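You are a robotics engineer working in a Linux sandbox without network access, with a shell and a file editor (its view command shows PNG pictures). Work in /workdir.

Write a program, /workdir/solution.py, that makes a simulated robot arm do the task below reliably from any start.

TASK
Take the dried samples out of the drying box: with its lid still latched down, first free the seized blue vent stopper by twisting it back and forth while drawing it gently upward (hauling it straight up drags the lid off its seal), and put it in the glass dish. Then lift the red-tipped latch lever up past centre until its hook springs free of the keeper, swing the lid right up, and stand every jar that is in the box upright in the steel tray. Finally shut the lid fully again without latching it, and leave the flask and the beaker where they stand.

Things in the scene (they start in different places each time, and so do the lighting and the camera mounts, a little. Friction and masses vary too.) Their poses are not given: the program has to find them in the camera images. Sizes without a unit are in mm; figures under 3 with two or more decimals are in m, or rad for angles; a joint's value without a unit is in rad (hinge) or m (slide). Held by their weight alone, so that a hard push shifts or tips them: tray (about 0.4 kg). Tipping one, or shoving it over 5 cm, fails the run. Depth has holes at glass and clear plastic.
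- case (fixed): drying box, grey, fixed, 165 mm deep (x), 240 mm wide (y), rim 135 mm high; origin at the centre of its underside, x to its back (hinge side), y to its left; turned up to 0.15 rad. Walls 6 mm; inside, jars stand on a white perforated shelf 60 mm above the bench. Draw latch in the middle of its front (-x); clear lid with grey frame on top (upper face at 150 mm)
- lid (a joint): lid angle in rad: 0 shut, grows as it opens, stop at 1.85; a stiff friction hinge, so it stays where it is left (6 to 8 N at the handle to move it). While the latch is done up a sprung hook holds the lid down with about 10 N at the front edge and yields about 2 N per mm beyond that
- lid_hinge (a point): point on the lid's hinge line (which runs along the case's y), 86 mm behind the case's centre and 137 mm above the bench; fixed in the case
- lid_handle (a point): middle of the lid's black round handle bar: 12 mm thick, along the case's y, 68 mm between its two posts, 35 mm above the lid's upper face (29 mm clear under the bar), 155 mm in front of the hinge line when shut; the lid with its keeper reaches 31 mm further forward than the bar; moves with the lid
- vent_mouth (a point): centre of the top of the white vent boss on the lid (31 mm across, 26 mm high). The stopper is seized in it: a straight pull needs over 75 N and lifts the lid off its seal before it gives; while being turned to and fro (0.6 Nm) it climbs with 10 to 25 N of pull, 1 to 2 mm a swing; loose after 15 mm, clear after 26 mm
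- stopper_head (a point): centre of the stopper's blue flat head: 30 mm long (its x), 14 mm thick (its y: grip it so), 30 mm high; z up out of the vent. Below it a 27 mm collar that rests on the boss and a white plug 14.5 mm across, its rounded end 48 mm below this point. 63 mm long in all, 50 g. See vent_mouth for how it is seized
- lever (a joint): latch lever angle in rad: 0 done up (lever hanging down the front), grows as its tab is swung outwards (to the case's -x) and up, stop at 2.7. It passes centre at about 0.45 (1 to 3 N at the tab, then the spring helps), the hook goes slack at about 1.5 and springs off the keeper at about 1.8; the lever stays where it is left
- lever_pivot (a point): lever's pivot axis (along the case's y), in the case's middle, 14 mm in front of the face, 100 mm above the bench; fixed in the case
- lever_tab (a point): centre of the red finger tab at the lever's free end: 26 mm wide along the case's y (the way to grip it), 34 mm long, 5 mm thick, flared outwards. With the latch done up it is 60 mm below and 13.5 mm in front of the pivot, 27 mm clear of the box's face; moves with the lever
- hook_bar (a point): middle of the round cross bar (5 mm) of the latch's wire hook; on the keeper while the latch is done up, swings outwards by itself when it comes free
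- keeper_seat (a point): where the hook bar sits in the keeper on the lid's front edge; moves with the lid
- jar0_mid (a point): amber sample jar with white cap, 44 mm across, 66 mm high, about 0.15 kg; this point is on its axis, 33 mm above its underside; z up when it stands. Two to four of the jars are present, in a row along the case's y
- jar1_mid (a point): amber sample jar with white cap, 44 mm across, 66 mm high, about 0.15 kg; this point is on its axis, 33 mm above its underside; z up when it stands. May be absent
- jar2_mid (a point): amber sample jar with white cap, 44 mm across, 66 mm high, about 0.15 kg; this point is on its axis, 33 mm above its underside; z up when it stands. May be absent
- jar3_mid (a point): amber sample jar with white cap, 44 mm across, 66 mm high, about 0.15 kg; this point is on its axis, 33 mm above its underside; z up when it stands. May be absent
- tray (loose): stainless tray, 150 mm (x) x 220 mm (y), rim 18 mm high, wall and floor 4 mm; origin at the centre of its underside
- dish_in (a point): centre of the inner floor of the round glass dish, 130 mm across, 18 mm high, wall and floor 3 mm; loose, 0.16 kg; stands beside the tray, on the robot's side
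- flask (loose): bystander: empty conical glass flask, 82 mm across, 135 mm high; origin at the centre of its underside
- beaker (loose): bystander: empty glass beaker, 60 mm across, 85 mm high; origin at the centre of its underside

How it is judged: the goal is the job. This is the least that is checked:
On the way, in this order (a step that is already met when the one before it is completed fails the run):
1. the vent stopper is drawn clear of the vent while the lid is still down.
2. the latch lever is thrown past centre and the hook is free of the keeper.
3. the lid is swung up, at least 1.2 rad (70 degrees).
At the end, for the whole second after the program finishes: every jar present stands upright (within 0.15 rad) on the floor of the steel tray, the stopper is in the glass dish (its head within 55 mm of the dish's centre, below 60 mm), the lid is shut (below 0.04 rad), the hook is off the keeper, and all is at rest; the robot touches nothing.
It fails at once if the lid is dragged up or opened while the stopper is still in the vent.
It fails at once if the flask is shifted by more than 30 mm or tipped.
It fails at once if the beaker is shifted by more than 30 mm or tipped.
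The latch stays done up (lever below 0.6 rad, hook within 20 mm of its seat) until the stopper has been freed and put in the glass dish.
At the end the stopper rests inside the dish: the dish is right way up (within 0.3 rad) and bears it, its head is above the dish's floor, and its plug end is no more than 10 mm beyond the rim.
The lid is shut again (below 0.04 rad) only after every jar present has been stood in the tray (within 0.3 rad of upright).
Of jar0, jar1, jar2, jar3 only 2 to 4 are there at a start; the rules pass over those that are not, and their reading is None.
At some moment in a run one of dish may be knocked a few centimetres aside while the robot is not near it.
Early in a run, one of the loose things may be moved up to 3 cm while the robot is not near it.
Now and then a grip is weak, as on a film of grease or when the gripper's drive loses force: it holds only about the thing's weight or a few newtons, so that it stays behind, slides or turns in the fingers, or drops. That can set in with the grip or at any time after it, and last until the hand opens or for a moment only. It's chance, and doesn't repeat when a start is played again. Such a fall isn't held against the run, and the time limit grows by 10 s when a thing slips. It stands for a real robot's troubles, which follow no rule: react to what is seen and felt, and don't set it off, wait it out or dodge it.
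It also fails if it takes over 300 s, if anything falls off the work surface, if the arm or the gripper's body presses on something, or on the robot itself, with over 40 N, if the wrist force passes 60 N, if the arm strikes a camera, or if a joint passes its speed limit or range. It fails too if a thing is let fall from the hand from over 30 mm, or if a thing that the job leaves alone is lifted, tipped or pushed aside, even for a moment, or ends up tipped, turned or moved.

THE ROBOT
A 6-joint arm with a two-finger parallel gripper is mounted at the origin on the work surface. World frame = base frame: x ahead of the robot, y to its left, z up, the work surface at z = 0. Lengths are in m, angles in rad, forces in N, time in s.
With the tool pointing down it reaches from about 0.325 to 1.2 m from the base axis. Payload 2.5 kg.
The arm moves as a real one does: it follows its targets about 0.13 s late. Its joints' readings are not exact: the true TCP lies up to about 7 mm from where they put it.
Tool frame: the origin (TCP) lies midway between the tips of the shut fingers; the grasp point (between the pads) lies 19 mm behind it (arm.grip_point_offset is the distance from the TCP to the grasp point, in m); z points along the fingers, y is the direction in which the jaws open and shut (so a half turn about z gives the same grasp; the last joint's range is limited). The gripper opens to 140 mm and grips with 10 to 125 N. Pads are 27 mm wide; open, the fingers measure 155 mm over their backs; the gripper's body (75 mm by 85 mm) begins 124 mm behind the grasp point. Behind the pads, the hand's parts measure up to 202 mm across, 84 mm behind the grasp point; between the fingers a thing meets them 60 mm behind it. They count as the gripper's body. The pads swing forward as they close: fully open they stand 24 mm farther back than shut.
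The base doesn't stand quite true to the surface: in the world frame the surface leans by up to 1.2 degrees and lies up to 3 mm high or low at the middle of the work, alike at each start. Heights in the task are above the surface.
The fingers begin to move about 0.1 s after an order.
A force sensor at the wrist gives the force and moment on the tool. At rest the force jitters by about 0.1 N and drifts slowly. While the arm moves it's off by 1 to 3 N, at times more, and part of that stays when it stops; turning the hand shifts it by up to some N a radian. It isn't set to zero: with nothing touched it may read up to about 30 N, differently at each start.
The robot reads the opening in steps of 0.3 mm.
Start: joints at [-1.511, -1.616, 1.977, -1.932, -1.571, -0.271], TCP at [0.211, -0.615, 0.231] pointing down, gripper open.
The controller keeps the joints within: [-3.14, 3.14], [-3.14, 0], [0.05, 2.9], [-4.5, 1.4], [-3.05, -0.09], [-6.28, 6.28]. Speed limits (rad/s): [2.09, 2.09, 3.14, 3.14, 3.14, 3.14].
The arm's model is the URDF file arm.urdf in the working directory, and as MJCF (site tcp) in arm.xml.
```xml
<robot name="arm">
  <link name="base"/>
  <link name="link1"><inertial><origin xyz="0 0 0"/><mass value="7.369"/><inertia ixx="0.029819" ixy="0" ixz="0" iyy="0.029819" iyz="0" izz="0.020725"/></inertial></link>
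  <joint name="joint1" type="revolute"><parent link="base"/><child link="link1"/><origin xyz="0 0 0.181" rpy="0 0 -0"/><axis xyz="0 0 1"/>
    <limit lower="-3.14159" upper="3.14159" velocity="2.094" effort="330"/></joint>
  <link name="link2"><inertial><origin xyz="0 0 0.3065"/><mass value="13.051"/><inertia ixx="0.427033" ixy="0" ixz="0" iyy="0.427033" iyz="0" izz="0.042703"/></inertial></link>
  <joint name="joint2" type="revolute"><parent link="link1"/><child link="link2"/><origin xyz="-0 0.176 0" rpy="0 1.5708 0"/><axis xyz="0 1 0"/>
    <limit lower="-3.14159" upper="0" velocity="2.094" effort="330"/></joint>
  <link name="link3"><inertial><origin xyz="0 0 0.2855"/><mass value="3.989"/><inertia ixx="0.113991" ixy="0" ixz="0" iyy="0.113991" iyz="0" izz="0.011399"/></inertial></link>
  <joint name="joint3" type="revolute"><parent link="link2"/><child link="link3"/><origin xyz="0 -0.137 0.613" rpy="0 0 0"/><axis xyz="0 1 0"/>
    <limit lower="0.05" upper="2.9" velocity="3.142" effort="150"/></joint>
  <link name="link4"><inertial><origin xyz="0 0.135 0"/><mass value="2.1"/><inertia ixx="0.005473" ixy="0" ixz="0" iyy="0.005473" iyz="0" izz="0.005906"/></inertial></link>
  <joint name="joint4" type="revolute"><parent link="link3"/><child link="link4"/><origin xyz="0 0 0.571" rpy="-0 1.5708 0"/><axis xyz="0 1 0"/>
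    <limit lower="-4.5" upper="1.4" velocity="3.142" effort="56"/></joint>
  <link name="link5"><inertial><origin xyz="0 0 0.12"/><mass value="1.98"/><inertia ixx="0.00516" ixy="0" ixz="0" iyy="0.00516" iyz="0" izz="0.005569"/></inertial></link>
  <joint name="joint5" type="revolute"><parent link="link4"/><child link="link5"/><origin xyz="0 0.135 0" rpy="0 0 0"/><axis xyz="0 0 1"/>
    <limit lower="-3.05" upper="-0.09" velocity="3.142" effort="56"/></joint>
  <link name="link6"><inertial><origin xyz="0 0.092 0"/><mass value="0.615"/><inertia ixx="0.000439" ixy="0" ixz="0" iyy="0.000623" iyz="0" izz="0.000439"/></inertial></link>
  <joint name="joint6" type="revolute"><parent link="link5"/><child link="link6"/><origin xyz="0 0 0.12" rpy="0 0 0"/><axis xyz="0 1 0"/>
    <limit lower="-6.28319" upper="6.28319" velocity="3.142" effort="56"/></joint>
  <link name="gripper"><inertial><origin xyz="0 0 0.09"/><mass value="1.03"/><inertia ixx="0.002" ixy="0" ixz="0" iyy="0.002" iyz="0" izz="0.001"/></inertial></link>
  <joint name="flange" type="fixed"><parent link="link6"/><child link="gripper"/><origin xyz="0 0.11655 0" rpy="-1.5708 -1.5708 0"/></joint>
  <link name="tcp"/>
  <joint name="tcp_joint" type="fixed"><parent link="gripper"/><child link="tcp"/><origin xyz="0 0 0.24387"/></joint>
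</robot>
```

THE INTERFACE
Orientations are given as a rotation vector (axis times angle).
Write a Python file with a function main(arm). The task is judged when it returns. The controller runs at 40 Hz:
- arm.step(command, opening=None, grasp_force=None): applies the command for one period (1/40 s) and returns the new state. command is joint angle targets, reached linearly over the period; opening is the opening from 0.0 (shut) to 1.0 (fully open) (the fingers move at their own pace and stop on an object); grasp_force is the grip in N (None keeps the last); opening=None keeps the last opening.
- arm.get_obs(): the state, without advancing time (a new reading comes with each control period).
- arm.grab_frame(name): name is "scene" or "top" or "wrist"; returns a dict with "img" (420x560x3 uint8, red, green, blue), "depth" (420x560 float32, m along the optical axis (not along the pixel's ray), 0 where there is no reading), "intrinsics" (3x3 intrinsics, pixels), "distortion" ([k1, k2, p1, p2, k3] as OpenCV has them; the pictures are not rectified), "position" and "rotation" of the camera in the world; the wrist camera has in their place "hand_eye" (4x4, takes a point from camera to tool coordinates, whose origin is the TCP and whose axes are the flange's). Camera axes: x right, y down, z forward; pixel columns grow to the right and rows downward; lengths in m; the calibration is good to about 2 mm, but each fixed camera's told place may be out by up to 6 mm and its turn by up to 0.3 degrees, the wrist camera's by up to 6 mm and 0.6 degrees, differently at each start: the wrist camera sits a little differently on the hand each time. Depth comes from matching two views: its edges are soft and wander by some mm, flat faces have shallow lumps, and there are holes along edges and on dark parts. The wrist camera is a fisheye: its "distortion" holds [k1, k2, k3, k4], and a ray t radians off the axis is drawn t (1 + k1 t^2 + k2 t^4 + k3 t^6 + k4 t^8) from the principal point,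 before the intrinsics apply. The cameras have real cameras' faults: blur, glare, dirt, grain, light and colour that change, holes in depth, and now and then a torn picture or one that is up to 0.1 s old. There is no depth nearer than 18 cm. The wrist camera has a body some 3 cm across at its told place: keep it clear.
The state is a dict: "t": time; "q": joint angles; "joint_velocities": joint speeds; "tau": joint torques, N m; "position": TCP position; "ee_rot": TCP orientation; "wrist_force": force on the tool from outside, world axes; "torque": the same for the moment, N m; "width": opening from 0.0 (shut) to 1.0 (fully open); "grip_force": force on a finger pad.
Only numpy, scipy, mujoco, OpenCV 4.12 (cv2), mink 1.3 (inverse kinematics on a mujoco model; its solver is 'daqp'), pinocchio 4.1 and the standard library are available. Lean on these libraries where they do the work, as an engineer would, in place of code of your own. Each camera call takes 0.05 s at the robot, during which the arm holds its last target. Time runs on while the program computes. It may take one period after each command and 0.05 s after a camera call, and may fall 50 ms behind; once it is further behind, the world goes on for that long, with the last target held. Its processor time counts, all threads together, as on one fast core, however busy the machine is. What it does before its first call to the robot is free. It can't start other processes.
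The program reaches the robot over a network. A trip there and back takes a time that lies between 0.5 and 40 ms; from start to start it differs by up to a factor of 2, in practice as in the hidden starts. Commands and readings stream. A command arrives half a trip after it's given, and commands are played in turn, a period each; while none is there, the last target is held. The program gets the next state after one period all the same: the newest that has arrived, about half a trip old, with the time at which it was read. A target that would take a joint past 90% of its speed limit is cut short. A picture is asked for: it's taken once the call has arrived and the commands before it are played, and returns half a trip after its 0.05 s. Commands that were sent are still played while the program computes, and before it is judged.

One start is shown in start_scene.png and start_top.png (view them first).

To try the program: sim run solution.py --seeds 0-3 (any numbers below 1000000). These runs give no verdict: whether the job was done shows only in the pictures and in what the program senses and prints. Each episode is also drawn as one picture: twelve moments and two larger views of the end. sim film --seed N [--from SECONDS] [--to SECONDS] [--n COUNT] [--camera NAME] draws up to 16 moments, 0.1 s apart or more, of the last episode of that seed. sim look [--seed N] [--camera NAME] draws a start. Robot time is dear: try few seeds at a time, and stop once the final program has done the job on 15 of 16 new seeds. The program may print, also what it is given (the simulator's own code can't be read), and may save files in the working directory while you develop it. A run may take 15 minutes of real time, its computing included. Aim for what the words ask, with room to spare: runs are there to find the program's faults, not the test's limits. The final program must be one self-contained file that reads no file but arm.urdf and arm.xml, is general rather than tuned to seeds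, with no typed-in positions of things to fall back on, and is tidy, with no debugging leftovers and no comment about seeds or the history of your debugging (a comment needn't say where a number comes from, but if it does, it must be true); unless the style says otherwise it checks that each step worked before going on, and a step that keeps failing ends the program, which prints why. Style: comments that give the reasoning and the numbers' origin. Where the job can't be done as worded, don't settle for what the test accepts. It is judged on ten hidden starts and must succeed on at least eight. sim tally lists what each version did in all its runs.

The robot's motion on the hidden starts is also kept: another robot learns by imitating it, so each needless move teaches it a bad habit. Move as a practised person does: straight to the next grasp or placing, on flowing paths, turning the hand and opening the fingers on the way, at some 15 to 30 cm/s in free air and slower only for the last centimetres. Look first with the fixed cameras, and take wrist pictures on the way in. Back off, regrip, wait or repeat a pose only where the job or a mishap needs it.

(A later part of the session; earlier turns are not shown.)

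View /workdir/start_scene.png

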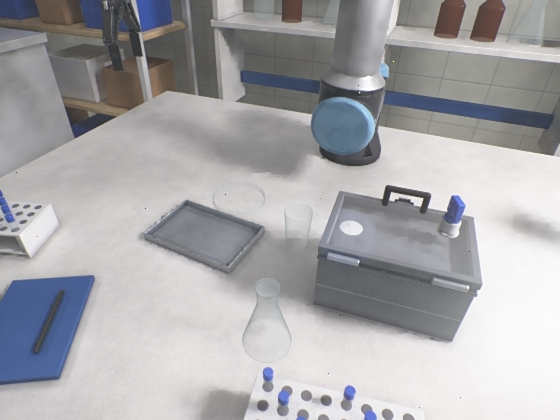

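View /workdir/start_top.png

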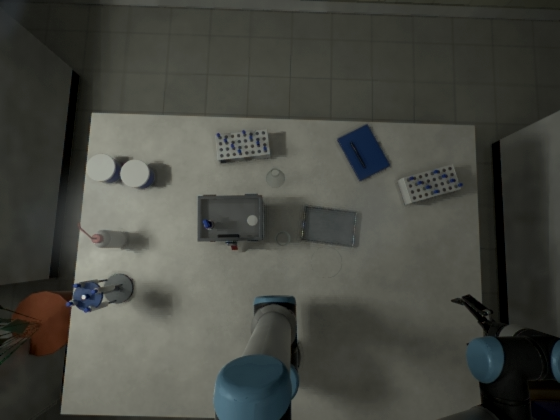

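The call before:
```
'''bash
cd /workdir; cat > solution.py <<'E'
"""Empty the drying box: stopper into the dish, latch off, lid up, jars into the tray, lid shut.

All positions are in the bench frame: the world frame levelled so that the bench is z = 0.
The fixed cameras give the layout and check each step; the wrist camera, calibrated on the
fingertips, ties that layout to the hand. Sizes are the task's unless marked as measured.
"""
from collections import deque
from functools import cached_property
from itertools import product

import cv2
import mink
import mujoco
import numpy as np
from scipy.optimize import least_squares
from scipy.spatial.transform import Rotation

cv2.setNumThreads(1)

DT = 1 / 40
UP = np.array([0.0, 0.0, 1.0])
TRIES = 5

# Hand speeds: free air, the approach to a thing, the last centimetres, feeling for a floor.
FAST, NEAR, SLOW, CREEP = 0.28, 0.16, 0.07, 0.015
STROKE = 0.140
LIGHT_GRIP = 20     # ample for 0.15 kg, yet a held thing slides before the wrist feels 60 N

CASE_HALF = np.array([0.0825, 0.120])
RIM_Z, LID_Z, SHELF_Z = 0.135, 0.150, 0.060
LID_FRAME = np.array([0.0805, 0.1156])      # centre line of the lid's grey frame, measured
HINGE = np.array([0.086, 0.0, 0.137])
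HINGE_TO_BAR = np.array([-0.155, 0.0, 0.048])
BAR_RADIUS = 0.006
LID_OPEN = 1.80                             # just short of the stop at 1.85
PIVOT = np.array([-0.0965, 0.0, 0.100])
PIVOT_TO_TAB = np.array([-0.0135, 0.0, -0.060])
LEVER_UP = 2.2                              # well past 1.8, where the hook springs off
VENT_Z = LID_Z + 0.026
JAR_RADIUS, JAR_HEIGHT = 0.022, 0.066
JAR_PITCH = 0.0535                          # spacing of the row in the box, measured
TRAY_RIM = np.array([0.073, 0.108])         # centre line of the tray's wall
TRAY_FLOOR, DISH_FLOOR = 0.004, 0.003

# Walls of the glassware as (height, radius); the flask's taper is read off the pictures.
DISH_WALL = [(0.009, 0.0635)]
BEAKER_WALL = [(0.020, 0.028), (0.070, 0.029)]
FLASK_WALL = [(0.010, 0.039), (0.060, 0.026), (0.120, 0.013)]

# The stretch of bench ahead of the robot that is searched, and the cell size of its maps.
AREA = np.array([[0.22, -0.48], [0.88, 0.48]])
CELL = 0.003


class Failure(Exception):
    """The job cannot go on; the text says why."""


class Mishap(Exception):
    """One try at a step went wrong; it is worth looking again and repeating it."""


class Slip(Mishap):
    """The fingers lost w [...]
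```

    return cv2.filter2D(plan, -1, kernel, borderType=cv2.BORDER_CONSTANT)


def peak(score, cells):
    best = np.unravel_index(np.argmax(score), score.shape)
    return score[best], cells[best]


def blobs(mask, least):
    count, labels, stats, _ = cv2.connectedComponentsWithStats(mask.astype(np.uint8))
    return [labels == i for i in range(1, count) if stats[i, cv2.CC_STAT_AREA] >= least]


def find_outline(view, mask, z, half, yaws, cells):
    """Coarse (x, y, yaw) of a rectangular frame whose pixels are marked; None if absent."""
    plan = view.plan(mask, cells, z)
    stencil = map_cells(np.zeros(2), np.hypot(*half) + 0.01)
    found = []
    for yaw in yaws:
        d = np.abs(box_distance(stencil, (0, 0, yaw), half))
        score, xy = peak(contrast_filter(plan, d < 0.006, np.abs(d - 0.02) < 0.005), cells)
        found.append((score, *xy, yaw))
    score, *where = max(found)
    return np.array(where) if score > 0.25 else None


def fit_outline(points, where, half):
    for reach in (0.018, 0.010):
        near = points[np.abs(box_distance(points, where, half)) < reach]
        if len(near) < 100:
            return None
        near = near[::len(near) // 1000 + 1]
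        where = least_squares(lambda x: box_distance(near, x, half), where,
                              loss="soft_l1", f_scale=0.004).x
    return where


def find_case(view, guess=None):
    """(x, y, yaw, z) of the case from the frame of its shut lid."""
    top = view.between(LID_Z - 0.016, LID_Z + 0.016)
    if guess is None:
        guess = find_outline(view, top, LID_Z, LID_FRAME, (-0.11, 0, 0.11), map_cells())
        if guess is None:
            return None
    p = view.points[top]
    p = p[np.abs(box_distance(p, guess, LID_FRAME)) < 0.02]
    if len(p) < 200:
        return None
    z = np.median(p[:, 2])
    for _ in range(3):
        z = np.median(p[np.abs(p[:, 2] - z) < 0.004, 2])
    where = fit_outline(p[np.abs(p[:, 2] - z) < 0.0035], guess[:3], LID_FRAME)
    if where is None or plan_distance(where, guess) > 0.025 or abs(where[2]) > 0.22:
        return None
    return np.r_[where, z - LID_Z]


def find_tray(view, floor, guess=None):
    """(x, y, yaw) of the tray from its rim, which soft depth shows 7 to 24 mm high."""
    rim = view.between(floor + 0.007, floor + 0.024)
    if guess is None:
        yaws, cells = np.arange(-0.36, 0.37, 0.12), map_cells()
    else:
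        yaws, cells = guess[2] + np.array([-0.1, 0, 0.1]), map_cells(guess, 0.18)
    where = find_outline(view, rim, floor + 0.013, TRAY_RIM, yaws, cells)
    return None if where is None else fit_outline(view.points[rim], where, TRAY_RIM)


def glass_score(view, wall, floor, cells):
    """How well a round glass wall at each cell explains the holes in the depth."""
    score = 0
    for z, radius in wall:
        d = np.linalg.norm(map_cells(np.zeros(2), radius + 0.025), axis=-1) - radius
        clear = np.abs(d) if wall is DISH_WALL else d   # a low dish is seen through in the middle
        score = score + contrast_filter(view.plan(~view.valid, cells, floor + z),
                                        np.abs(d) < 0.003, np.abs(clear - 0.02) < 0.003)
    return score / len(wall)


def find_dish(view, floor, guess=None):
    cells = map_cells(guess, 0.16)
    score, xy = peak(glass_score(view, DISH_WALL, floor, cells), cells)
    return xy if score > 0.45 else None


def find_stopper(view, case, near):
    """Surface points of the stopper's blue part, wherever it stands or lies.

    Size and height tell it from the other blue things: the notebook is larger, and the tube
    caps and the case's button are smaller and neither on the bench nor on the lid.
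    """
    found = []
    for blob in blobs(view.blue, 12):
        p = view.points[blob & view.valid]
        if len(p) < 6:
            continue
        centre = np.median(p, axis=0)
        z = centre[2] - case[3]
        on_lid = LID_Z < z < 0.25 and box_distance(centre, case, CASE_HALF) < 0.01
        area = blob.sum() * view.pixel_area(centre)
        if in_area(centre) and (z < 0.045 or on_lid) and 200e-6 < area < 2000e-6:
            found.append(p[np.linalg.norm(p - centre, axis=1) < 0.035])
    found = [p for p in found if len(p) >= 6]
    return min(found, key=lambda p: plan_distance(p.mean(0), near), default=None)


def footprint(points):
    """Centre, direction of the long side and (long, short) sides of points seen in plan."""
    centre, sides, degrees = cv2.minAreaRect(points[:, :2].astype(np.float32))
    return np.array(centre), np.radians(degrees + 90 * (sides[1] > sides[0])), sorted(sides)[::-1]


def find_head(view, case, near):
    """Centre of the top of the upright stopper's head, and the yaw of its length."""
    p = find_stopper(view, case, near)
    if p is None:
        return None
    p = p[p[:, 2] > np.percentile(p[:, 2], 95) - 0.012]
    centre, yaw, (length, width) = footprint(p)
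    if not (0.022 < length < 0.038 and 0.009 < width < 0.021):
        return None
    return np.r_[centre, np.percentile(p[:, 2], 70)], yaw


def collar_height(view, vent):
    """Height of the underside of the stopper's collar above the vent, by its colour alone."""
    towards = unit((view.eye - vent) * [1, 1, 0])
    heights = np.arange(-0.008, 0.045, 0.001)
    strip = (vent + 0.0135 * towards + heights[:, None, None] * UP
             + np.linspace(-0.004, 0.004, 5)[:, None] * np.cross(UP, towards))
    blue = sample(view.blue, view.project(strip)).mean(1) > 0.5
    run = np.convolve(blue, np.ones(4), "valid") == 4
    return heights[np.argmax(run)] if run.any() else None


def lever_angle(view, to_case):
    p = apply(to_case, view.points[view.valid & view.red]) - PIVOT
    radius = np.hypot(p[:, 0], p[:, 2])
    p = p[(np.abs(p[:, 1]) < 0.02) & (np.abs(radius - np.linalg.norm(PIVOT_TO_TAB)) < 0.025)]
    if len(p) < 15:
        return None
    angles = nearest_angle(np.arctan2(-p[:, 0], -p[:, 2]), 1.5, 2 * np.pi)
    return np.median(angles) - np.arctan2(-PIVOT_TO_TAB[0], -PIVOT_TO_TAB[2])


def lid_angle(view, to_case):
    """The angle on which most points of the upper face of the lid's side bars agree."""
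    p = apply(to_case, view.points[view.between(RIM_Z - 0.01, 0.34)]) - HINGE
    radius = np.hypot(p[:, 0], p[:, 2])
    bar = (np.abs(np.abs(p[:, 1]) - LID_FRAME[1]) < 0.008) & (radius > 0.06) & (radius < 0.165)
    angles = np.arctan2(p[bar, 2], -p[bar, 0]) - np.arcsin((LID_Z - HINGE[2]) / radius[bar])
    trial = np.arange(-0.03, 1.9, 0.01)
    agree = np.abs(angles - trial[:, None]) < 0.025
    best = agree[np.argmax(agree.sum(1))]
    return np.median(angles[best]) if best.sum() > 40 else None


def find_discs(plan, cells, least):
    """Centres of the jar caps (40 mm across their flat tops, measured) in a map."""
    r = np.linalg.norm(map_cells(np.zeros(2), 0.03), axis=-1)
    score = contrast_filter(plan, r < 0.019, (r > 0.024) & (r < 0.029))
    found = []
    while score.max() > least:
        found.append(peak(score, cells)[1])
        score[plan_distance(cells, found[-1]) < 1.7 * JAR_RADIUS] = 0
    return found


def find_caps_in_case(view, case):
    cells = map_cells(case, 0.15)
    z = case[3] + SHELF_Z + JAR_HEIGHT
    plan = view.plan(np.minimum.reduce(view.rgb), cells, z)
    inside = box_distance(cells, case, CASE_HALF) < -0.008
    white = inside & (plan > 1.4 * np.median(plan[inside]))
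    return find_discs(white.astype(np.float32), cells, 0.7)


def find_standing_jars(view, case, cells):
    """Upright jars outside the case: caps at a jar's height, 18 mm above any lying jar."""
    z = case[3] + JAR_HEIGHT + TRAY_FLOOR / 2
    caps = view.between(z - 0.010, z + 0.010)
    return [xy for xy in find_discs(view.plan(caps, cells, z), cells, 0.4)
            if box_distance(xy, case, CASE_HALF) > 0.015]


def find_lying_jars(view, case, standing):
    """(middle, direction of the cap) of each jar that lies on its side."""
    z = case[3] + JAR_RADIUS + TRAY_FLOOR / 2
    taken = np.zeros(view.valid.shape, np.uint8)
    circle = np.array([heading(a) for a in np.linspace(0, 2 * np.pi, 12)]) * (JAR_RADIUS + 0.005)
    for xy in standing:
        ends = [circle + np.r_[xy, case[3] + h] for h in (0, JAR_HEIGHT + TRAY_FLOOR)]
        outline = cv2.convexHull(view.project(np.vstack(ends)).astype(np.int32))
        cv2.fillConvexPoly(taken, outline, 1)
    glass = cv2.morphologyEx(view.amber.astype(np.uint8), cv2.MORPH_CLOSE, np.ones((3, 3)))
    glass = cv2.morphologyEx(glass & (1 - taken), cv2.MORPH_OPEN, np.ones((3, 3)))
    white = np.minimum.reduce(view.rgb) > 0.45
    caps = view.points[view.between(z + 0.002, z + 0.028) & white & (taken == 0)]
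    caps = caps[box_distance(caps, case, CASE_HALF) > 0.006]
    found = []
    for blob in blobs(glass, 30):
        body = view.on_plane(blob, z).mean(0)
        cap = caps[plan_distance(caps, body) < 0.052]
        area = blob.sum() * view.pixel_area(body)
        if in_area(body) and 800e-6 < area < 4000e-6 and len(cap) >= 8:
            middle = np.median(cap, axis=0)
            towards = unit((cap[plan_distance(cap, middle) < 0.03].mean(0) - body) * [1, 1, 0])
            found.append((body + 0.007 * towards, towards))     # the cap is 14 mm long
    return found


# ---------------------------------------------------------------------------- moving the hand

class Hand:
    """Smooth Cartesian motion of the gripper, with the wrist force as its sense of touch."""

    GIVE = 0.0004   # m/s yielded per N; stable with the 0.13 s lag at the contacts met here

    def __init__(self, arm, bench):
        self.arm, self.bench = arm, bench
        model = mujoco.MjModel.from_xml_path("arm.xml")
        self.joints = mink.Configuration(model)
        self.task = mink.FrameTask("tcp", "site", position_cost=1.0, orientation_cost=0.3)
        self.limits = [mink.ConfigurationLimit(model)]
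        self.obs = arm.get_obs()
        self.joints.update(self.obs["q"])
        self.target = matrix_pose(self.tool(), 0.0)
        self.velocity = np.zeros(6)
        self.forces = deque([self.obs["wrist_force"]], maxlen=12)
        self.zero = self.obs["wrist_force"]
        self.least_gap = None       # while a thing is held: the gap below which it is gone

    def tool(self):
        return np.linalg.inv(self.bench) @ transform(turn(self.obs["ee_rot"]), self.obs["position"])

    @property
    def gap(self):
        return self.obs["width"] * STROKE

    @property
    def force(self):
        return self.obs["wrist_force"] - self.zero

    @property
    def jolt(self):
        """Change of force over the last 0.3 s, which the sensor's slow errors stay out of."""
        return self.forces[-1] - self.forces[0]

    @property
    def holding(self):
        return self.least_gap is not None and self.gap > self.least_gap

    def step(self, target=None, gap=None, grip=None):
        target = self.target if target is None else np.array(target)
        self.velocity, self.target = (target - self.target) / DT, target
        self.task.set_target(mink.SE3.from_matrix(self.bench @ pose_matrix(target)))
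        for _ in range(2):
            v = mink.solve_ik(self.joints, [self.task], DT, "daqp", damping=1e-6, limits=self.limits)
            self.joints.integrate_inplace(v, DT)
        self.obs = self.arm.step(self.joints.q, None if gap is None else gap / STROKE, grip)
        self.forces.append(self.obs["wrist_force"])

    def wait(self, seconds, gap=None):
        for _ in range(round(seconds / DT)):
            self.step(gap=gap)

    def freeze(self):
        """Stay where the hand is now, instead of running on to the target that it trails."""
        self.step(matrix_pose(self.tool(), self.target[3]))

    def check_hold(self):
        if self.least_gap is not None and not self.holding:
            self.least_gap = None
            for _ in range(8):
                self.step(self.target + 0.75 * self.velocity * DT)
            raise Slip("it slipped out of the fingers")

    def path(self, legs):
        """Targets along (pose, speed) legs. A 0.45 s window rounds the corners and the ends."""
        knots, times = [self.target], [0.0]
        for goal, speed in legs:
            d = goal - knots[-1]
            times.append(times[-1] + max(np.linalg.norm(d[:3]) / speed, abs(d[3]) / 1.8,
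                                         np.linalg.norm(d[4:]) / 0.9, 1e-3))
            knots.append(goal)
        window = np.hanning(20)[1:-1]
        t = np.arange(2 - len(window), np.ceil(times[-1] / DT) + len(window)) * DT
        return np.column_stack([np.convolve(np.interp(t, times, k), window / window.sum(), "valid")
                                for k in np.transpose(knots)])

    def move(self, *legs, gap=None, grip=None, floor=None):
        """Follow the legs, stopping if blocked. Below the height `floor`, a push from beneath
        means that what is held has landed, and ends the move."""
        for tick, target in enumerate(self.path(legs)):
            self.step(target, gap, grip)
            self.check_hold()
            if floor is not None and target[2] < floor and self.jolt[2] > 4:
                self.freeze()
                return
            if tick > self.forces.maxlen and np.linalg.norm(self.jolt) > 14:
                blow = self.jolt
                self.freeze()
                self.step(shifted(self.target, 0.001 * unit(blow)))
                raise Mishap("the hand met something in its way")

    def yielding(self, force):
        return np.clip(self.GIVE * force, -0.012, 0.012) * DT

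    def pinch(self, least, most, grip, anchored=False):
        """Close on a thing between two widths; False if the fingers find nothing like it.
        On an anchored thing the hand meanwhile slides sideways until both pads bear alike."""
        self.zero = self.obs["wrist_force"]
        jaws = pose_matrix(self.target)[:3, 1]
        held = 0
        for _ in range(48):
            give = self.yielding(jaws * (self.force @ jaws)) if anchored else 0
            # Aiming just below the least width tells an empty pinch without shutting fully.
            self.step(shifted(self.target, give), 0 if held else max(least - 0.004, 0),
                      grip if held > 2 else min(grip, 15))
            held = held + 1 if self.obs["grip_force"] > 3 else 0
            if self.gap < least:
                return False
            if held > 4 and (not anchored or abs(self.force @ jaws) < 6):
                break
        if self.gap < most:
            self.least_gap = max(least, self.gap - 0.008)
        return self.holding

    def release(self, gap):
        self.least_gap = None
        for _ in range(20):
            self.step(gap=gap)
            if self.gap > gap - 0.008:
                break

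    def set_down(self, legs, goal, spare=0.008):
        """Carry a thing along the legs and lower it at the goal until it lands."""
        self.move(*legs, (shifted(goal, 0.022 * UP), NEAR), (shifted(goal, 0.005 * UP), SLOW),
                  (shifted(goal, -spare * UP), CREEP), floor=goal[2] + 0.03)

    def swing(self, grip_pose, start, end, speed):
        """Take a hinged part from one angle to another; grip_pose(angle) is the hand's pose.
        The hand yields across its way, so small errors in the hinge's place do no harm.
        Returns the offset that it has yielded by."""
        give = np.zeros(3)
        for u in np.linspace(0, 1, round((0.4 + 1.3 * abs(end - start) / speed) / DT)):
            angle = start + (end - start) * smoothstep(u)
            target = grip_pose(angle)
            way = unit((grip_pose(angle + 0.01) - target)[:3])
            give += self.yielding(self.force - way * (self.force @ way))
            self.step(shifted(target, give))
            self.check_hold()
            if np.linalg.norm(self.force) > 35:
                self.freeze()
                raise Mishap("it resists too much")
        return give


def hand_points(gap):
    """Points on the outside of the hand, in the tool frame, for clearance checks."""
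    pad, link = gap / 2 + 0.0075, max(gap / 2 + 0.031, 0.065)
    sections = [(0.0135, pad, z) for z in (0, 0.02, 0.04)]
    sections += [(0.019, gap / 2 + 0.031, 0.065), (0.019, link, 0.10), (0.040, link, 0.143)]
    sections += [(0.045, 0.045, z) for z in (0.19, 0.24)] + [(0.06, 0.06, z) for z in (0.3, 0.4)]
    points = [(i * x, j * y, -z) for x, y, z in sections
              for i, j in product((-1, 0, 1), (-1, 1) if z < 0.06 else (-1, -0.5, 0, 0.5, 1))]
    return np.array(points + [(0.09, y, -0.223) for y in (0, 0.034)])   # the camera


# ---------------------------------------------------------------------------- the job

class Job:
    def __init__(self, arm):
        self.arm = arm
        self.lenses, self.mounts = {}, {}
        self.hand = None
        self.case = self.tray = self.dish = self.vent = None
        self.side = 0               # +1 if the case is to the left of the tray, else -1
        self.lid = 0.0
        self.lid_zero = self.collar_zero = 0.0
        self.glassware = []         # (xy, radius, height) of the flask and the beaker
        self.standing, self.lying = [], []
        self.jars_out = 0

    def run(self):
        self.survey()
        self.stow_stopper()
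        self.retry("undo the latch", self.throw_lever)
        self.retry("open the lid", self.open_lid)
        self.empty_case()
        self.retry("shut the lid", self.shut_lid)
        self.say(f"done: {self.jars_out} jars in the tray, stopper in the dish, lid shut")

    def say(self, text):
        print(f"{self.hand.obs['t']:.1f} s: {text}")

    def retry(self, what, step):
        for _ in range(TRIES):
            try:
                return step()
            except Mishap as mishap:
                self.say(f"trying to {what}: {mishap}")
        raise Failure(f"could not {what} in {TRIES} tries")

    # ------------------------------------------------------------------ looking

    def look(self, name):
        if name == "wrist":
            self.hand.wait(0.125)   # the arm trails its target, and a picture may be 0.1 s old
        frame = self.arm.grab_frame(name)
        if name != "wrist":
            return View(frame, self.lenses[name], self.mounts[name])
        self.hand.obs = self.arm.get_obs()
        return View(frame, self.lenses[name], self.hand.tool() @ self.mounts[name])

    def see(self, what, name, finder, view=None):
        """Apply the finder to a picture, and to fresh ones if that was spoiled."""
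        for _ in range(3):
            found = finder(view or self.look(name))
            if found is not None:
                return found
            view = None
        raise Mishap(f"the {name} camera does not show {what}")

    def search(self, finder, near):
        """Look for a fallen thing with the fixed cameras, then from above with the wrist's."""
        for name in ("scene", "top"):
            found = finder(self.look(name))
            if found is not None:
                return found
        for place, yaw in (((AREA[0, 0] + 0.13, near[1]), 0.0),
                           ((near[0], near[1] - 0.12), np.pi / 2),
                           ((near[0], near[1] + 0.12), -np.pi / 2)):
            self.travel(pose([*place, self.cruise], yaw), gap=0.1)
            found = finder(self.look("wrist"))
            if found is not None:
                return found
        return None

    def survey(self):
        """Find the bench, the case, the tray and the dish before moving."""
        planes, views = [], {}
        for name in ("top", "scene"):
            frame = self.arm.grab_frame(name)
            lens = self.lenses[name] = Lens(frame)
            told = transform(turn(frame["rotation"]), frame["position"])
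            planes.append(fit_bench(View(frame, lens, told)))
            self.mounts[name] = np.linalg.inv(bench_frame(planes[-1])) @ told
            views[name] = View(frame, lens, self.mounts[name])
        self.hand = Hand(self.arm, bench_frame(np.mean(planes, axis=0)))
        for _ in range(4):
            frame = self.arm.grab_frame("wrist")
            self.lenses["wrist"] = Lens(frame)
            self.mounts["wrist"] = calibrate_wrist(frame, self.lenses["wrist"])
            if self.mounts["wrist"] is not None:
                break
        else:
            raise Failure("the wrist camera does not show the fingertips")
        from_top = self.see("the case", "top", find_case, views["top"])
        scene = views["scene"]
        from_scene = self.see("the case", "scene", lambda v: find_case(v, from_top), scene)
        self.case = np.r_[from_scene[:3], 0.0]
        self.tray = self.see("the tray", "scene", lambda v: find_tray(v, 0.0), scene)
        self.dish = self.see("the dish", "scene", lambda v: find_dish(v, 0.0), scene)
        self.side = np.sign(self.case[1] - self.tray[1])
        head = self.see("the stopper", "scene",
                        lambda v: find_stopper(v, self.case, self.case), scene).mean(0)

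        # From above the stopper the wrist camera sees the whole lid. Its fit says where the
        # case is for the hand, and the fixed cameras are shifted to agree with it.
        self.hand.move((pose([*head[:2], 0.27], self.case[2]), FAST), gap=0.05)
        wrist = self.look("wrist")
        self.case = self.see("the lid", "wrist", lambda v: find_case(v, from_scene), wrist)
        for name, seen in (("top", from_top), ("scene", from_scene)):
            shift = np.r_[self.case[:2] - seen[:2], self.case[3]]
            self.mounts[name] = transform(position=shift) @ self.mounts[name]
        self.head = self.see("the stopper", "wrist", lambda v: find_head(v, self.case, head), wrist)
        self.vent = np.r_[self.head[0][:2], self.case[3] + VENT_Z]

        # What the scene camera reads for a shut lid and a seated stopper is its zero.
        scene = View(scene.frame, scene.lens, self.mounts["scene"])
        self.lid_zero = self.see("the lid", "scene", lambda v: lid_angle(v, self.to_case), scene)
        self.collar_zero = self.see("the stopper", "scene",
                                    lambda v: collar_height(v, self.vent), scene)

    def see_lid(self, view=None):
        angle = self.see("the lid", "scene", lambda v: lid_angle(v, self.to_case), view)
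        self.lid = max(angle - self.lid_zero, 0.0)
        return self.lid

    def see_glassware(self):
        cells = map_cells()
        views = [self.look("scene"), self.look("top")]
        free = box_distance(cells, self.case, CASE_HALF) > 0.02
        self.glassware = []
        for wall, radius, height in ((FLASK_WALL, 0.041, 0.135), (BEAKER_WALL, 0.030, 0.085)):
            score = sum(glass_score(view, wall, self.case[3], cells) for view in views)
            xy = peak(score * free, cells)[1]
            self.glassware.append((xy, radius, height))
            free &= plan_distance(cells, xy) > 0.07

    # ------------------------------------------------------------------ the layout

    @property
    def from_case(self):
        return transform(turn(self.case[2] * UP), self.case[[0, 1, 3]])

    @property
    def to_case(self):
        return np.linalg.inv(self.from_case)

    @property
    def cruise(self):
        """A height at which the hand and what it holds clear all but the open lid."""
        return self.case[3] + 0.25

    def case_pose(self, position, yaw=0.0, lean=0.0):
        """A pose given in the case's frame; a positive lean tips the wrist to its back."""
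        return pose(apply(self.from_case, position), self.case[2] + yaw,
                    lean * heading(self.case[2]))

    def in_tray(self, xy):
        return box_distance(xy, self.tray, TRAY_RIM) < -0.012

    def clearance(self, points):
        """Least distance from the points to the case, its lid, the glassware and the jars."""
        p = apply(self.to_case, points)
        lid = (p - HINGE) @ turn([0, self.lid, 0])
        blocks = [(p, (0, 0, 0.0675), (0.0825, 0.12, 0.0675)),              # case
                  (p, (-0.125, 0, 0.095), (0.045, 0.02, 0.075)),            # latch, up or down
                  (lid, (-0.087, 0, 0.0055), (0.087, 0.122, 0.0075)),       # lid
                  (lid, (-0.155, 0, 0.033), (0.006, 0.046, 0.021))]         # handle
        distances = [(np.abs(q - centre) - half).max(-1) for q, centre, half in blocks]
        jars = [(xy, JAR_RADIUS, JAR_HEIGHT + TRAY_FLOOR) for xy in self.standing]
        jars += [(middle, 0.036, 2 * JAR_RADIUS + TRAY_FLOOR) for middle, _ in self.lying]
        for xy, radius, height in self.glassware + jars:
            distances.append(np.maximum(plan_distance(points, xy) - radius, p[..., 2] - height))
        return np.min(distances)

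    def hand_clearance(self, p, gap):
        """Clearance of the hand at a pose and on its way there along the fingers."""
        tool = pose_matrix(p)
        wrist = apply(tool, -0.36 * UP)
        if not 0.29 < np.hypot(*wrist[:2]) < 0.9:       # short of the base and the scene camera
            return -1.0
        points = apply(tool, hand_points(gap))
        low = points[:, 2] < self.case[3] + 0.02
        rim = np.abs(box_distance(points[low], self.tray, TRAY_RIM)).min(initial=1.0) - 0.002
        if points[:, 2].min() < self.case[3] + 0.003:
            return -1.0
        return min(rim + 0.004, self.clearance(np.array([points, points - 0.05 * tool[:3, 2]])))

    def travel(self, goal, *legs, gap=None):
        """Go to a pose over the top of everything, passing in front of the open lid."""
        here = self.hand.target
        z = max(self.cruise, goal[2])
        self.hand.move(*self.way_up(z), (at_height(goal, z), FAST), (goal, FAST), *legs, gap=gap)

    def way_up(self, z):
        here = self.hand.target
        if self.lid > 0.3 and apply(self.to_case, here[:3])[0] > 0.03 and here[2] > 0.2:
            over = self.case[3] + 0.35
            ahead = self.case_pose([0, 0, 0.35], self.side * np.pi / 2)
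            return [(at_height(here, max(over, here[2])), NEAR), (ahead, FAST)]
        return [(at_height(here, z), FAST)] if here[2] < z - 0.02 else []

    def back_off(self, gap):
        self.hand.release(gap)
        self.hand.move((backed(self.hand.target, 0.06), NEAR))

    # ------------------------------------------------------------------ the stopper

    def stow_stopper(self):
        lost = self.vent

        def try_once():
            nonlocal lost
            try:
                if self.head is None and not self.hand.holding:
                    if not self.fetch_stopper(lost):
                        return self.travel(self.lever_view, gap=0.05)
                elif self.head is not None:
                    self.draw_stopper()
                    self.lay_stopper(upright=True)
                if self.hand.holding:
                    self.lay_stopper(upright=False)
            except Mishap:
                lost = self.hand.target[:3]
                raise
            lost = self.dish
            # Leave for the latch in front of the beaker, and check from there.
            view = self.lever_view
            rise = backed(self.hand.target, 0.04)
            high = pose([view[0] - 0.01, 0.75 * rise[1], self.case[3] + 0.14], view[3])
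            corner = self.case_pose([-0.165, -self.side * 0.08, 0.14], lean=-0.3)
            self.hand.move((rise, NEAR), (high, FAST), (corner, FAST), (view, NEAR), gap=0.05)
            if not self.stopper_in_dish(self.look("scene")):
                raise Mishap("the stopper is not in the dish")

        self.retry("put the stopper in the dish", try_once)

    def draw_stopper(self):
        """Twist the stopper loose under a gentle pull and lift it out of the vent."""
        hand = self.hand
        (top, yaw), self.head = self.head, None
        # Tips 24 mm down the 30 mm head: a long hold that stays clear of the collar.
        grasp = pose(top - 0.024 * UP, nearest_angle(yaw, self.case[2], np.pi))
        seated = self.vent[2] + 0.015
        hand.move((shifted(grasp, 0.03 * UP), NEAR), (grasp, SLOW), gap=0.05)
        try:
            if not hand.pinch(0.007, 0.018, 90, anchored=True):
                raise Mishap("the fingers missed the stopper's head")
            self.twist(max(seated + 0.019, grasp[2] + 0.004))
            # Had the head slid in the fingers, it would still be seized and a lift would
            # drag the lid along, so its own climb is checked: it is loose after 15 mm.
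            view = self.look("scene")
            climb = self.see("the stopper", "scene", lambda v: collar_height(v, self.vent), view)
            climb -= self.collar_zero
            if climb < 0.016 or hand.target[2] - seated - climb > 0.008:
                raise Slip("the stopper lags behind the fingers")
        except Mishap:
            self.back_off(0.05)
            raise
        dish = find_dish(view, self.case[3], self.dish)
        self.dish = self.dish if dish is None else dish

    def twist(self, height):
        """Turn to and fro, 0.35 rad each way, pulling with 17 N until the TCP is at a height.
        That is mid-way in the 10 to 25 N that make it climb, and too little to lift the lid."""
        hand, centre, half_period = self.hand, self.hand.target.copy(), 24
        for tick in range(round(25 / DT)):
            pull = 17 * smoothstep((height + 0.004 - centre[2]) / 0.002)
            centre[:3] += hand.yielding(hand.force * [0.75, 0.75, 1] + pull * UP)
            target = centre.copy()
            target[3] += 0.35 * np.sin(np.pi * tick / half_period) * smoothstep(2 * tick / half_period)
            hand.step(target)
            hand.check_hold()
            if np.linalg.norm(hand.force) > 40:
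                hand.freeze()
                raise Mishap("the stopper binds")
            if centre[2] > height and tick % half_period == half_period // 2:
                return
        raise Mishap("the stopper does not climb")

    def lay_stopper(self, upright):
        """Carry the stopper to the dish, look again in case that was knocked, and lay it in."""
        hand, here = self.hand, self.hand.target

        def goal():
            floor = np.r_[self.dish, self.case[3] + DISH_FLOOR]
            if not upright:
                return pose(floor + 0.004 * UP, here[3])
            # Leaning 0.6 rad, it goes down on its round end (radius 7 mm, 32 mm beyond the
            # TCP) short of the centre, and can only sink back across the middle of the dish.
            ahead = heading(self.case[2])
            return backed(pose(floor + 0.007 * UP - 0.022 * ahead, self.case[2], 0.6 * ahead), 0.032)

        hover = shifted(goal(), 0.05 * UP)
        lifted = at_height(here, max(self.cruise, here[2]))
        past = at_height(lifted + 0.6 * (hover - lifted), self.cruise - 0.025)
        out = at_height(here, min(here[2] + 0.02, lifted[2]))
        hand.move((out, SLOW), (lifted, NEAR), (past, FAST), (hover, FAST), grip=LIGHT_GRIP)
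        for name in ("wrist", "scene"):
            dish = find_dish(self.look(name), self.case[3], self.dish)
            if dish is not None:
                self.dish = dish
                break
        hand.set_down([], goal(), spare=0.008 if upright else 0.002)
        hand.release(0.05)

    def stopper_in_dish(self, view):
        stopper, dish = find_stopper(view, self.case, self.dish), find_dish(view, self.case[3], self.dish)
        self.dish = self.dish if dish is None else dish
        return stopper is not None and self.lies_in_dish(stopper)

    def lies_in_dish(self, stopper):
        return plan_distance(stopper.mean(0), self.dish) < 0.046

    def fetch_stopper(self, near):
        """Find the stopper again and take it. False if it turns out to lie in the dish."""
        hand = self.hand
        hand.release(0.06)
        found = self.search(lambda v: find_stopper(v, self.case, near), near)
        if found is None:
            raise Failure("the stopper is nowhere to be seen")
        spot = found.mean(0)
        self.travel(pose(spot + 0.07 * UP if spot[2] > LID_Z else np.r_[spot[:2], 0.21],
                         self.case[2]), gap=0.06)
        view = self.look("wrist")
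        found = self.see("the stopper", "wrist", lambda v: find_stopper(v, self.case, spot), view)
        if plan_distance(found.mean(0), self.vent) < 0.012 and found[:, 2].max() > self.vent[2] + 0.03:
            self.head = self.see("the head", "wrist", lambda v: find_head(v, self.case, spot), view)
            self.draw_stopper()
            self.lay_stopper(upright=True)
            return True
        dish = find_dish(view, self.case[3], self.dish)
        self.dish = self.dish if dish is None else dish
        if self.lies_in_dish(found):
            return False
        self.see_glassware()
        centre, yaw, _ = footprint(found)
        floor = (LID_Z if spot[2] > LID_Z else TRAY_FLOOR * self.in_tray(centre)) + self.case[3]
        options = [pose([*centre, floor + 0.005 + 0.02 * abs(lean)],
                        nearest_angle(yaw + across, self.case[2], np.pi), lean * heading(yaw + across))
                   for across in (0, np.pi / 2) for lean in (0, 0.3, -0.3)]
        gaps = [0.05] * 3 + [0.095] * 3     # across its 30 mm width, else from end to end
        grasp, gap = max(zip(options, gaps), key=lambda o: min(self.hand_clearance(*o), 0.005))
        self.travel(backed(grasp, 0.05), (grasp, SLOW), gap=gap)
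        if not hand.pinch(0.007, 0.07, LIGHT_GRIP):
            raise Mishap("the fingers missed the stopper")
        return True

    # ------------------------------------------------------------------ the latch

    @property
    def lever_view(self):
        """In front of the latch, with the lid's frame and the tab in the wrist camera's view."""
        return self.case_pose([-0.15, 0, 0.10], lean=-0.4)

    def lever_pose(self, angle):
        # Leaning away keeps the hand's body off the lid; the tab turns between the pads.
        tab = PIVOT + turn([0, angle, 0]) @ PIVOT_TO_TAB
        return backed(self.case_pose(tab, lean=-0.4 + 0.2 * angle / LEVER_UP), -0.012)

    def throw_lever(self):
        hand = self.hand
        view = self.look("wrist")
        self.case = self.see("the lid", "wrist", lambda v: find_case(v, self.case), view)
        angle = self.see("the red tab", "wrist", lambda v: lever_angle(v, self.to_case), view)
        angle = angle if angle > 0.15 else 0.0
        try:
            grasp = self.lever_pose(angle)
            hand.move((backed(grasp, 0.025), NEAR), (grasp, SLOW), gap=0.055)
            if not hand.pinch(0.018, 0.04, 15, anchored=True):
                raise Mishap("the fingers missed the tab")
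            hand.swing(self.lever_pose, angle, LEVER_UP, speed=1.7)
            hand.release(0.06)      # wide enough to let the hook, 36 mm across, pass between
            if self.see("the red tab", "wrist", lambda v: lever_angle(v, self.to_case)) < 1.92:
                raise Slip("the lever lags behind the fingers")
        except Mishap:
            self.back_off(0.06)
            raise

    # ------------------------------------------------------------------ the lid

    @staticmethod
    def handle_lean(angle):
        """The hand turns with the lid while it lifts, and stays near upright once it pushes."""
        return -0.3 + 0.75 * np.tanh(angle / 0.75)

    def handle_pose(self, angle, depth):
        """Jaws across the bar, their tips `depth` beyond it; the camera faces from the tray."""
        bar = HINGE + turn([0, angle, 0]) @ HINGE_TO_BAR
        return backed(self.case_pose(bar, self.side * np.pi / 2, self.handle_lean(angle)), -depth)

    def take_handle(self, legs, depth):
        # A 34 mm gap leaves the inner finger clear of the lid, 35 mm from the bar.
        grasp = self.handle_pose(self.lid, depth)
        self.hand.move(*legs, (backed(grasp, 0.025), NEAR), (grasp, SLOW), gap=0.034)
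        if not self.hand.pinch(0.006, 0.018, 25, anchored=True):
            raise Mishap("the fingers missed the handle")
        return self.hand.target[:3] - grasp[:3]

    def open_lid(self):
        hand, start = self.hand, self.lid

        def grip_pose(angle):
            # The bar rolls towards the tips as far as it turns against the pads.
            turned = angle - start - self.handle_lean(angle) + self.handle_lean(start)
            return shifted(self.handle_pose(angle, 0.021 - BAR_RADIUS * turned), offset)

        above = self.handle_pose(start, -0.045)
        legs = [(above, FAST)]
        if abs(hand.target[3] - above[3]) > 0.5:    # at the latch: rise past the hook, then turn
            hand.move((backed(hand.target, 0.045), NEAR))
            legs.insert(0, (at_height(hand.target, above[2] - 0.015), FAST))
        try:
            offset = self.take_handle(legs, 0.021)
            hand.swing(grip_pose, start, LID_OPEN, speed=1.05)
            hand.release(0.034)
            if self.see_lid() < LID_OPEN - 0.15:
                raise Slip("the lid lags behind the fingers")
        except Mishap:
            self.back_off(0.034)
            self.see_lid()
            raise

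    def shut_lid(self):
        hand = self.hand
        above = self.handle_pose(self.lid, -0.065)
        if plan_distance(hand.target, above) > 0.05:
            # Over the top edge of the open lid, 0.32 high, coming from in front of it.
            edge = self.case_pose([0.05, -self.side * 0.03, 0.345], self.side * np.pi / 2, 0.2)
            hand.move(*self.way_out(), (edge, FAST), (above, FAST), gap=0.034)
        self.check_tray_and_dish()
        try:
            offset = self.take_handle([], 0.016)
            start = self.lid

            def grip_pose(angle):
                return shifted(self.handle_pose(angle, 0.016), offset)

            hand.swing(grip_pose, start, min(0.045, start), speed=1.05)
            # The last 7 mm go by feel, until the rim pushes back harder than the hinge can.
            for _ in range(round(0.018 / CREEP / DT)):
                if hand.force[2] > 14:
                    break
                hand.step(shifted(hand.target, hand.yielding(hand.force * [1, 1, 0]) - CREEP * DT * UP))
            hand.freeze()
        finally:
            self.back_off(0.034)
            self.see_lid()
        if self.lid > 0.025:
            raise Mishap(f"it still stands open by {self.lid:.2f} rad")

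    def check_tray_and_dish(self):
        """The lid is only shut once the rest is seen to be in order."""
        view = self.look("scene")
        if self.count_standing(view) < self.jars_out:
            if not self.tidy_jars(self.tray):
                self.sweep_case()
            raise Mishap("the tray needed a closer look first")

    # ------------------------------------------------------------------ the jars

    def jar_pose(self, xy, z):
        """Jaws across the row, where there is room for the fingers."""
        return self.case_pose([*xy, z], self.side * np.pi / 2)

    def way_out(self):
        """Legs that lift the fingers clear of the jar just placed, or out of the case."""
        here = self.hand.target
        if box_distance(here, self.case, CASE_HALF) < 0:
            return [(at_height(here, max(here[2], self.case[3] + RIM_Z + 0.025)), FAST)]
        legs = [(backed(here, 0.055), NEAR)] if here[2] < self.case[3] + 0.1 else []
        wall = apply(self.to_case, here[:3]) * [1, 0, 0] + [0, -self.side * 0.15, 0]
        return legs + [(self.jar_pose([np.clip(wall[0], -0.03, 0.02), wall[1]], RIM_Z + 0.04), FAST)]

    def empty_case(self):
        """Take the jars out, nearest to the tray first so that none passes over another.

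        The cameras show the inside of the case as a flat grey sheet level with the caps,
        which hides most jars although the fingers pass through it. So each of the row's
        four places is felt with a pinch, aimed at the cap where one shows.
        """
        hand = self.hand
        places = [np.array([0, self.side * JAR_PITCH * k]) for k in (-1.5, -0.5, 0.5, 1.5)]
        self.tray = self.see("the tray", "scene", lambda v: find_tray(v, self.case[3], self.tray))
        hand.move((backed(hand.target, 0.08), NEAR),
                  (self.case_pose([0.05, 0, 0.345], self.side * np.pi / 2, 0.1), FAST), gap=0.034)
        hand.move((self.jar_pose(places[0], 0.175), FAST), gap=0.084)
        for cap in find_caps_in_case(self.look("wrist"), self.case):
            cap = apply(self.to_case, np.r_[cap, 0])[:2]
            places = [cap if plan_distance(cap, p) < 0.025 else p for p in places]
        for place in places:
            self.retry("take a jar out", lambda: self.take_jar(place))
        if self.jars_out < 2:
            self.sweep_case()

    def feel(self, place, z, gap, widest):
        """Bring the open fingers to a place in the case and pinch. True if they hold a jar."""
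        hand, grasp = self.hand, self.jar_pose(place, z)
        if abs(hand.target[2] - grasp[2]) < 0.005 and plan_distance(hand.target, grasp) < 0.07:
            hand.release(gap)       # already down in the case: slide on along the row
            hand.move((grasp, NEAR))
        else:
            above = self.jar_pose(place, RIM_Z + 0.025)
            try:
                hand.move(*self.way_out(), (above, FAST), (self.jar_pose(place, z + 0.035), NEAR),
                          (grasp, SLOW), gap=gap)
            except Mishap:
                hand.move((at_height(hand.target, max(above[2], hand.target[2] + 0.02)), NEAR))
                raise
        return hand.pinch(0.034, widest, LIGHT_GRIP)

    def take_jar(self, place):
        z = SHELF_Z + 0.032     # tips half-way down the jar, so that it hangs upright
        if not self.feel(place, z, 0.084, 0.05):
            return
        try:
            self.carry_jar(z - SHELF_Z)
        except Slip:
            here = self.hand.target
            if box_distance(here, self.case, CASE_HALF) < 0 and here[2] < self.case[3] + 0.165:
                self.hand.release(0.084)
                raise Slip("the jar stayed behind") from None
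            self.say("a jar slipped out of the fingers")
            self.jars_out += 1
            if not self.tidy_jars(here[:3]):
                self.sweep_case()

    def carry_jar(self, hold):
        """Lift the jar, held `hold` above its underside, over the wall and into the tray."""
        hand, here = self.hand, self.hand.target
        goal = self.free_place(lambda xy: [pose([*xy, self.case[3] + TRAY_FLOOR + hold],
                                                self.tray[2] + self.side * np.pi / 2)])
        over = RIM_Z + hold + 0.03
        wall = self.jar_pose([0, -self.side * (CASE_HALF[1] + 0.025)], over)
        hand.set_down([(shifted(here, 0.015 * UP), SLOW), (at_height(here, wall[2]), FAST),
                       (wall, FAST), (shifted(goal, 0.095 * UP), FAST)], goal)
        hand.release(hand.gap + 0.024)
        self.standing.append(goal[:2])
        self.jars_out += 1

    def free_place(self, poses_at):
        """The first of the hand poses, tried at places across the tray, that has room.

        The first four places zigzag from the far end, 64 mm apart and 15 mm or more from the
        walls. The others are for when a fallen jar has spoiled that order.
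        """
        places = [(0.022 * (-1) ** k, self.side * (0.046 * k - 0.069)) for k in range(4)]
        places += product((0.035, -0.035, 0), self.side * np.linspace(-0.069, 0.069, 7))
        options = []
        for x, y in places:
            xy = self.tray[:2] + (turn(self.tray[2] * UP) @ [x, y, 0])[:2]
            room = self.clearance(np.r_[xy, self.case[3] + 0.03][None]) - JAR_RADIUS
            for p in poses_at(xy) if room > 0.004 else []:
                options.append((min(room, self.hand_clearance(p, 0.068)), p))
                if options[-1][0] > 0.007:
                    return p
        room, p = max(options, key=lambda o: o[0], default=(-1, None))
        if room < 0.001:
            raise Failure("there is no room left in the tray")
        return p

    def count_standing(self, view):
        jars = find_standing_jars(view, self.case, map_cells(self.tray, 0.16))
        return sum(self.in_tray(xy) for xy in jars)

    def tidy_jars(self, near):
        return True

    def sweep_case(self):
        pass


def main(arm):
    try:
        Job(arm).run()
    except (Failure, Mishap) as reason:
        print(f"Stopped: {reason}")
E
cat > dev/log.py <<'E'

import pickle,time,traceback,os
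class Rec:
    def __init__(s,arm): s.a=arm; s.log=[]; s.fr=[]; s.grip_point_offset=arm.grip_point_offset; s.o=None; s.hook=None
    def get_obs(s): s.o=s.a.get_obs(); return s.o
    def step(s,q,opening=None,grasp_force=None):
        if s.hook: opening,grasp_force=s.hook(s,opening,grasp_force)
        s.o=s.a.step(q,opening,grasp_force); s.log.append(dict(s.o,cmd=np.array(q),op=opening,gf=grasp_force)); return s.o
    def grab_frame(s,n):
        f=s.a.grab_frame(n); s.fr.append((n,f,s.a.get_obs())); return f
JOBS=[]
_init=Job.__init__
def _i(self,arm): _init(self,arm); JOBS.append(self)
Job.__init__=_i
_main=main
HOOK=None
def main(arm):
    r=Rec(arm); r.hook=HOOK
    try: _main(r)
    except Exception: print(traceback.format_exc())
    for n in ('scene','top'): r.grab_frame(n)
    tag="%.5f"%[f for n,f,o in r.fr if n=='top'][0]['position'][0]
    fr=[(n,dict(f,img=cv2.imencode('.png',f['img'],[cv2.IMWRITE_PNG_COMPRESSION,1])[1],depth=cv2.imencode('.png',(np.minimum(f['depth'],6)*1e4).round().astype('u2'))[1]),o) for n,f,o in r.fr[:85]]
    j=JOBS[0]
    pickle.dump((r.log,fr,dict({k:v for k,v in j.__dict__.items() if k not in('arm','hand','lenses')},bench=j.hand.bench)),open(f'/workdir/data/run_{tag}.pkl','wb'))
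    print('TAG',tag,len(r.fr))
E
cat > dev/ld.py <<'E'
import pickle,cv2,numpy as np
def load(fn):
    if '/' not in fn: fn=f'/workdir/data/s{fn}.pkl'
    log,fr,st=pickle.load(open(fn,'rb'))
    for n,f,o in fr:
        if f['img'].ndim<3: f['img']=cv2.imdecode(f['img'],-1);f['depth']=cv2.imdecode(f['depth'],-1).astype('f4')*1e-4
    return log,fr,st
E
sed -i "s/^log,fr,_=pickle.load(open(sys.argv\[1\],'rb'))/from ld import load;log,fr,_=load(sys.argv[1])/" dev/frames.py dev/plot.py
cat > dev/go.sh <<'E'
#!/bin/bash
# usage: go.sh seeds [hookfile]
cd /workdir; cat solution.py dev/log.py $2 > dev/try.py; sim run dev/try.py --seeds $1 > dev/last.log; grep -v -E "drawn|TAG" dev/last.log | sed 's/peaks (.*): {/{/'
awk '/^seed [0-9]+:/{s=$2; sub(":","",s)} /TAG/{print "mv data/run_"$2".pkl data/s"s".pkl"}' dev/last.log | sh; grep drawn dev/last.log | tail -1
E
chmod +x dev/go.sh
cat > dev/t1.py <<'E'
import sys;sys.path.insert(0,'.')
from solution import *
import pickle,time
np.set_printoptions(precision=3,suppress=True)
for s in range(8):
    o,fr=pickle.load(open(f'data/cap{s}.pkl','rb'));V={}
    for n in('top','scene'):
        f=fr[n][1];L=Lens(f);told=transform(turn(f['rotation']),f['position']);V[n]=View(f,L,np.linalg.inv(bench_frame(fit_bench(View(f,L,told))))@told)
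    t=time.time();a=find_case(V['top']);b=find_case(V['scene'],a);b[3]=0;tr=find_tray(V['scene'],0);d=find_dish(V['scene'],0);st=find_stopper(V['scene'],b,b);t=time.time()-t
    st2=find_stopper(V['top'],b,b)
    cells=map_cells();free=box_distance(cells,b,CASE_HALF)>.02;G=[]
    for wall in(FLASK_WALL,BEAKER_WALL):
        sc,xy=peak(free*sum(glass_score(v,wall,0,cells) for v in V.values()),cells);free&=plan_distance(cells,xy)>.07;G+=[round(float(sc),2),xy]
    print(s,b,tr,d,st.mean(0),st2 is not None,collar_height(V['scene'],np.r_[st.mean(0)[:2]-[.008,0],VENT_Z]),G,round(t,2),calibrate_wrist(fr['wrist'][0],Lens(fr['wrist'][0])) is not None)
E
python dev/t1.py
```

```text
0 [ 0.547  0.189 -0.149  0.   ] [ 0.548 -0.185  0.043] [ 0.394 -0.18 ] [0.539 0.265 0.194] True 0.0 [1.38, array([ 0.721, -0.003]), 1.21, array([0.475, 0.003])] 0.37 True
1 [ 0.543 -0.202  0.139  0.   ] [ 0.544  0.218 -0.021] [0.388 0.231] [ 0.511 -0.13   0.194] True 0.0 [1.25, array([ 0.748, -0.027]), 1.24, array([0.46 , 0.009])] 0.22 True
2 [ 0.533  0.193 -0.126  0.   ] [ 0.537 -0.19  -0.097] [ 0.385 -0.174] [0.521 0.274 0.2  ] True 0.011 [1.32, array([0.724, 0.003]), 1.02, array([0.481, 0.009])] 0.23 True
3 [ 0.535 -0.201  0.028  0.   ] [ 0.532  0.189 -0.062] [0.376 0.195] [ 0.511 -0.127  0.193] True 0.0 [1.37, array([ 0.733, -0.015]), 1.22, array([0.469, 0.003])] 0.22 True
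4 [ 0.548  0.2   -0.123  0.   ] [ 0.539 -0.206 -0.065] [ 0.385 -0.18 ] [0.538 0.278 0.194] False 0.0010000000000000009 [1.36, array([0.742, 0.   ]), 1.21, array([0.466, 0.006])] 0.24 True
5 [ 0.535 -0.205 -0.066  0.   ] [ 0.547  0.21  -0.08 ] [0.394 0.228] [ 0.517 -0.129  0.195] True 0.0 [1.36, array([0.721, 0.015]), 1.19, array([0.49, 0.  ])] 0.22 True
6 [ 0.545  0.191 -0.036  0.   ] [ 0.552 -0.196 -0.025] [ 0.397 -0.21 ] [0.527 0.266 0.193] True 0.0 [1.37, array([0.733, 0.027]), 1.23, array([ 0.475, -0.006])] 0.23 True
7 [ 0.537 -0.18  -0.087  0.   ] [0.543 0.218 0.063] [0.388 0.201] [ 0.523 -0.102  0.191] True 0.0 [1.36, array([ 0.715, -0.009]), 1.21, array([ 0.466, -0.006])] 0.22 True
```

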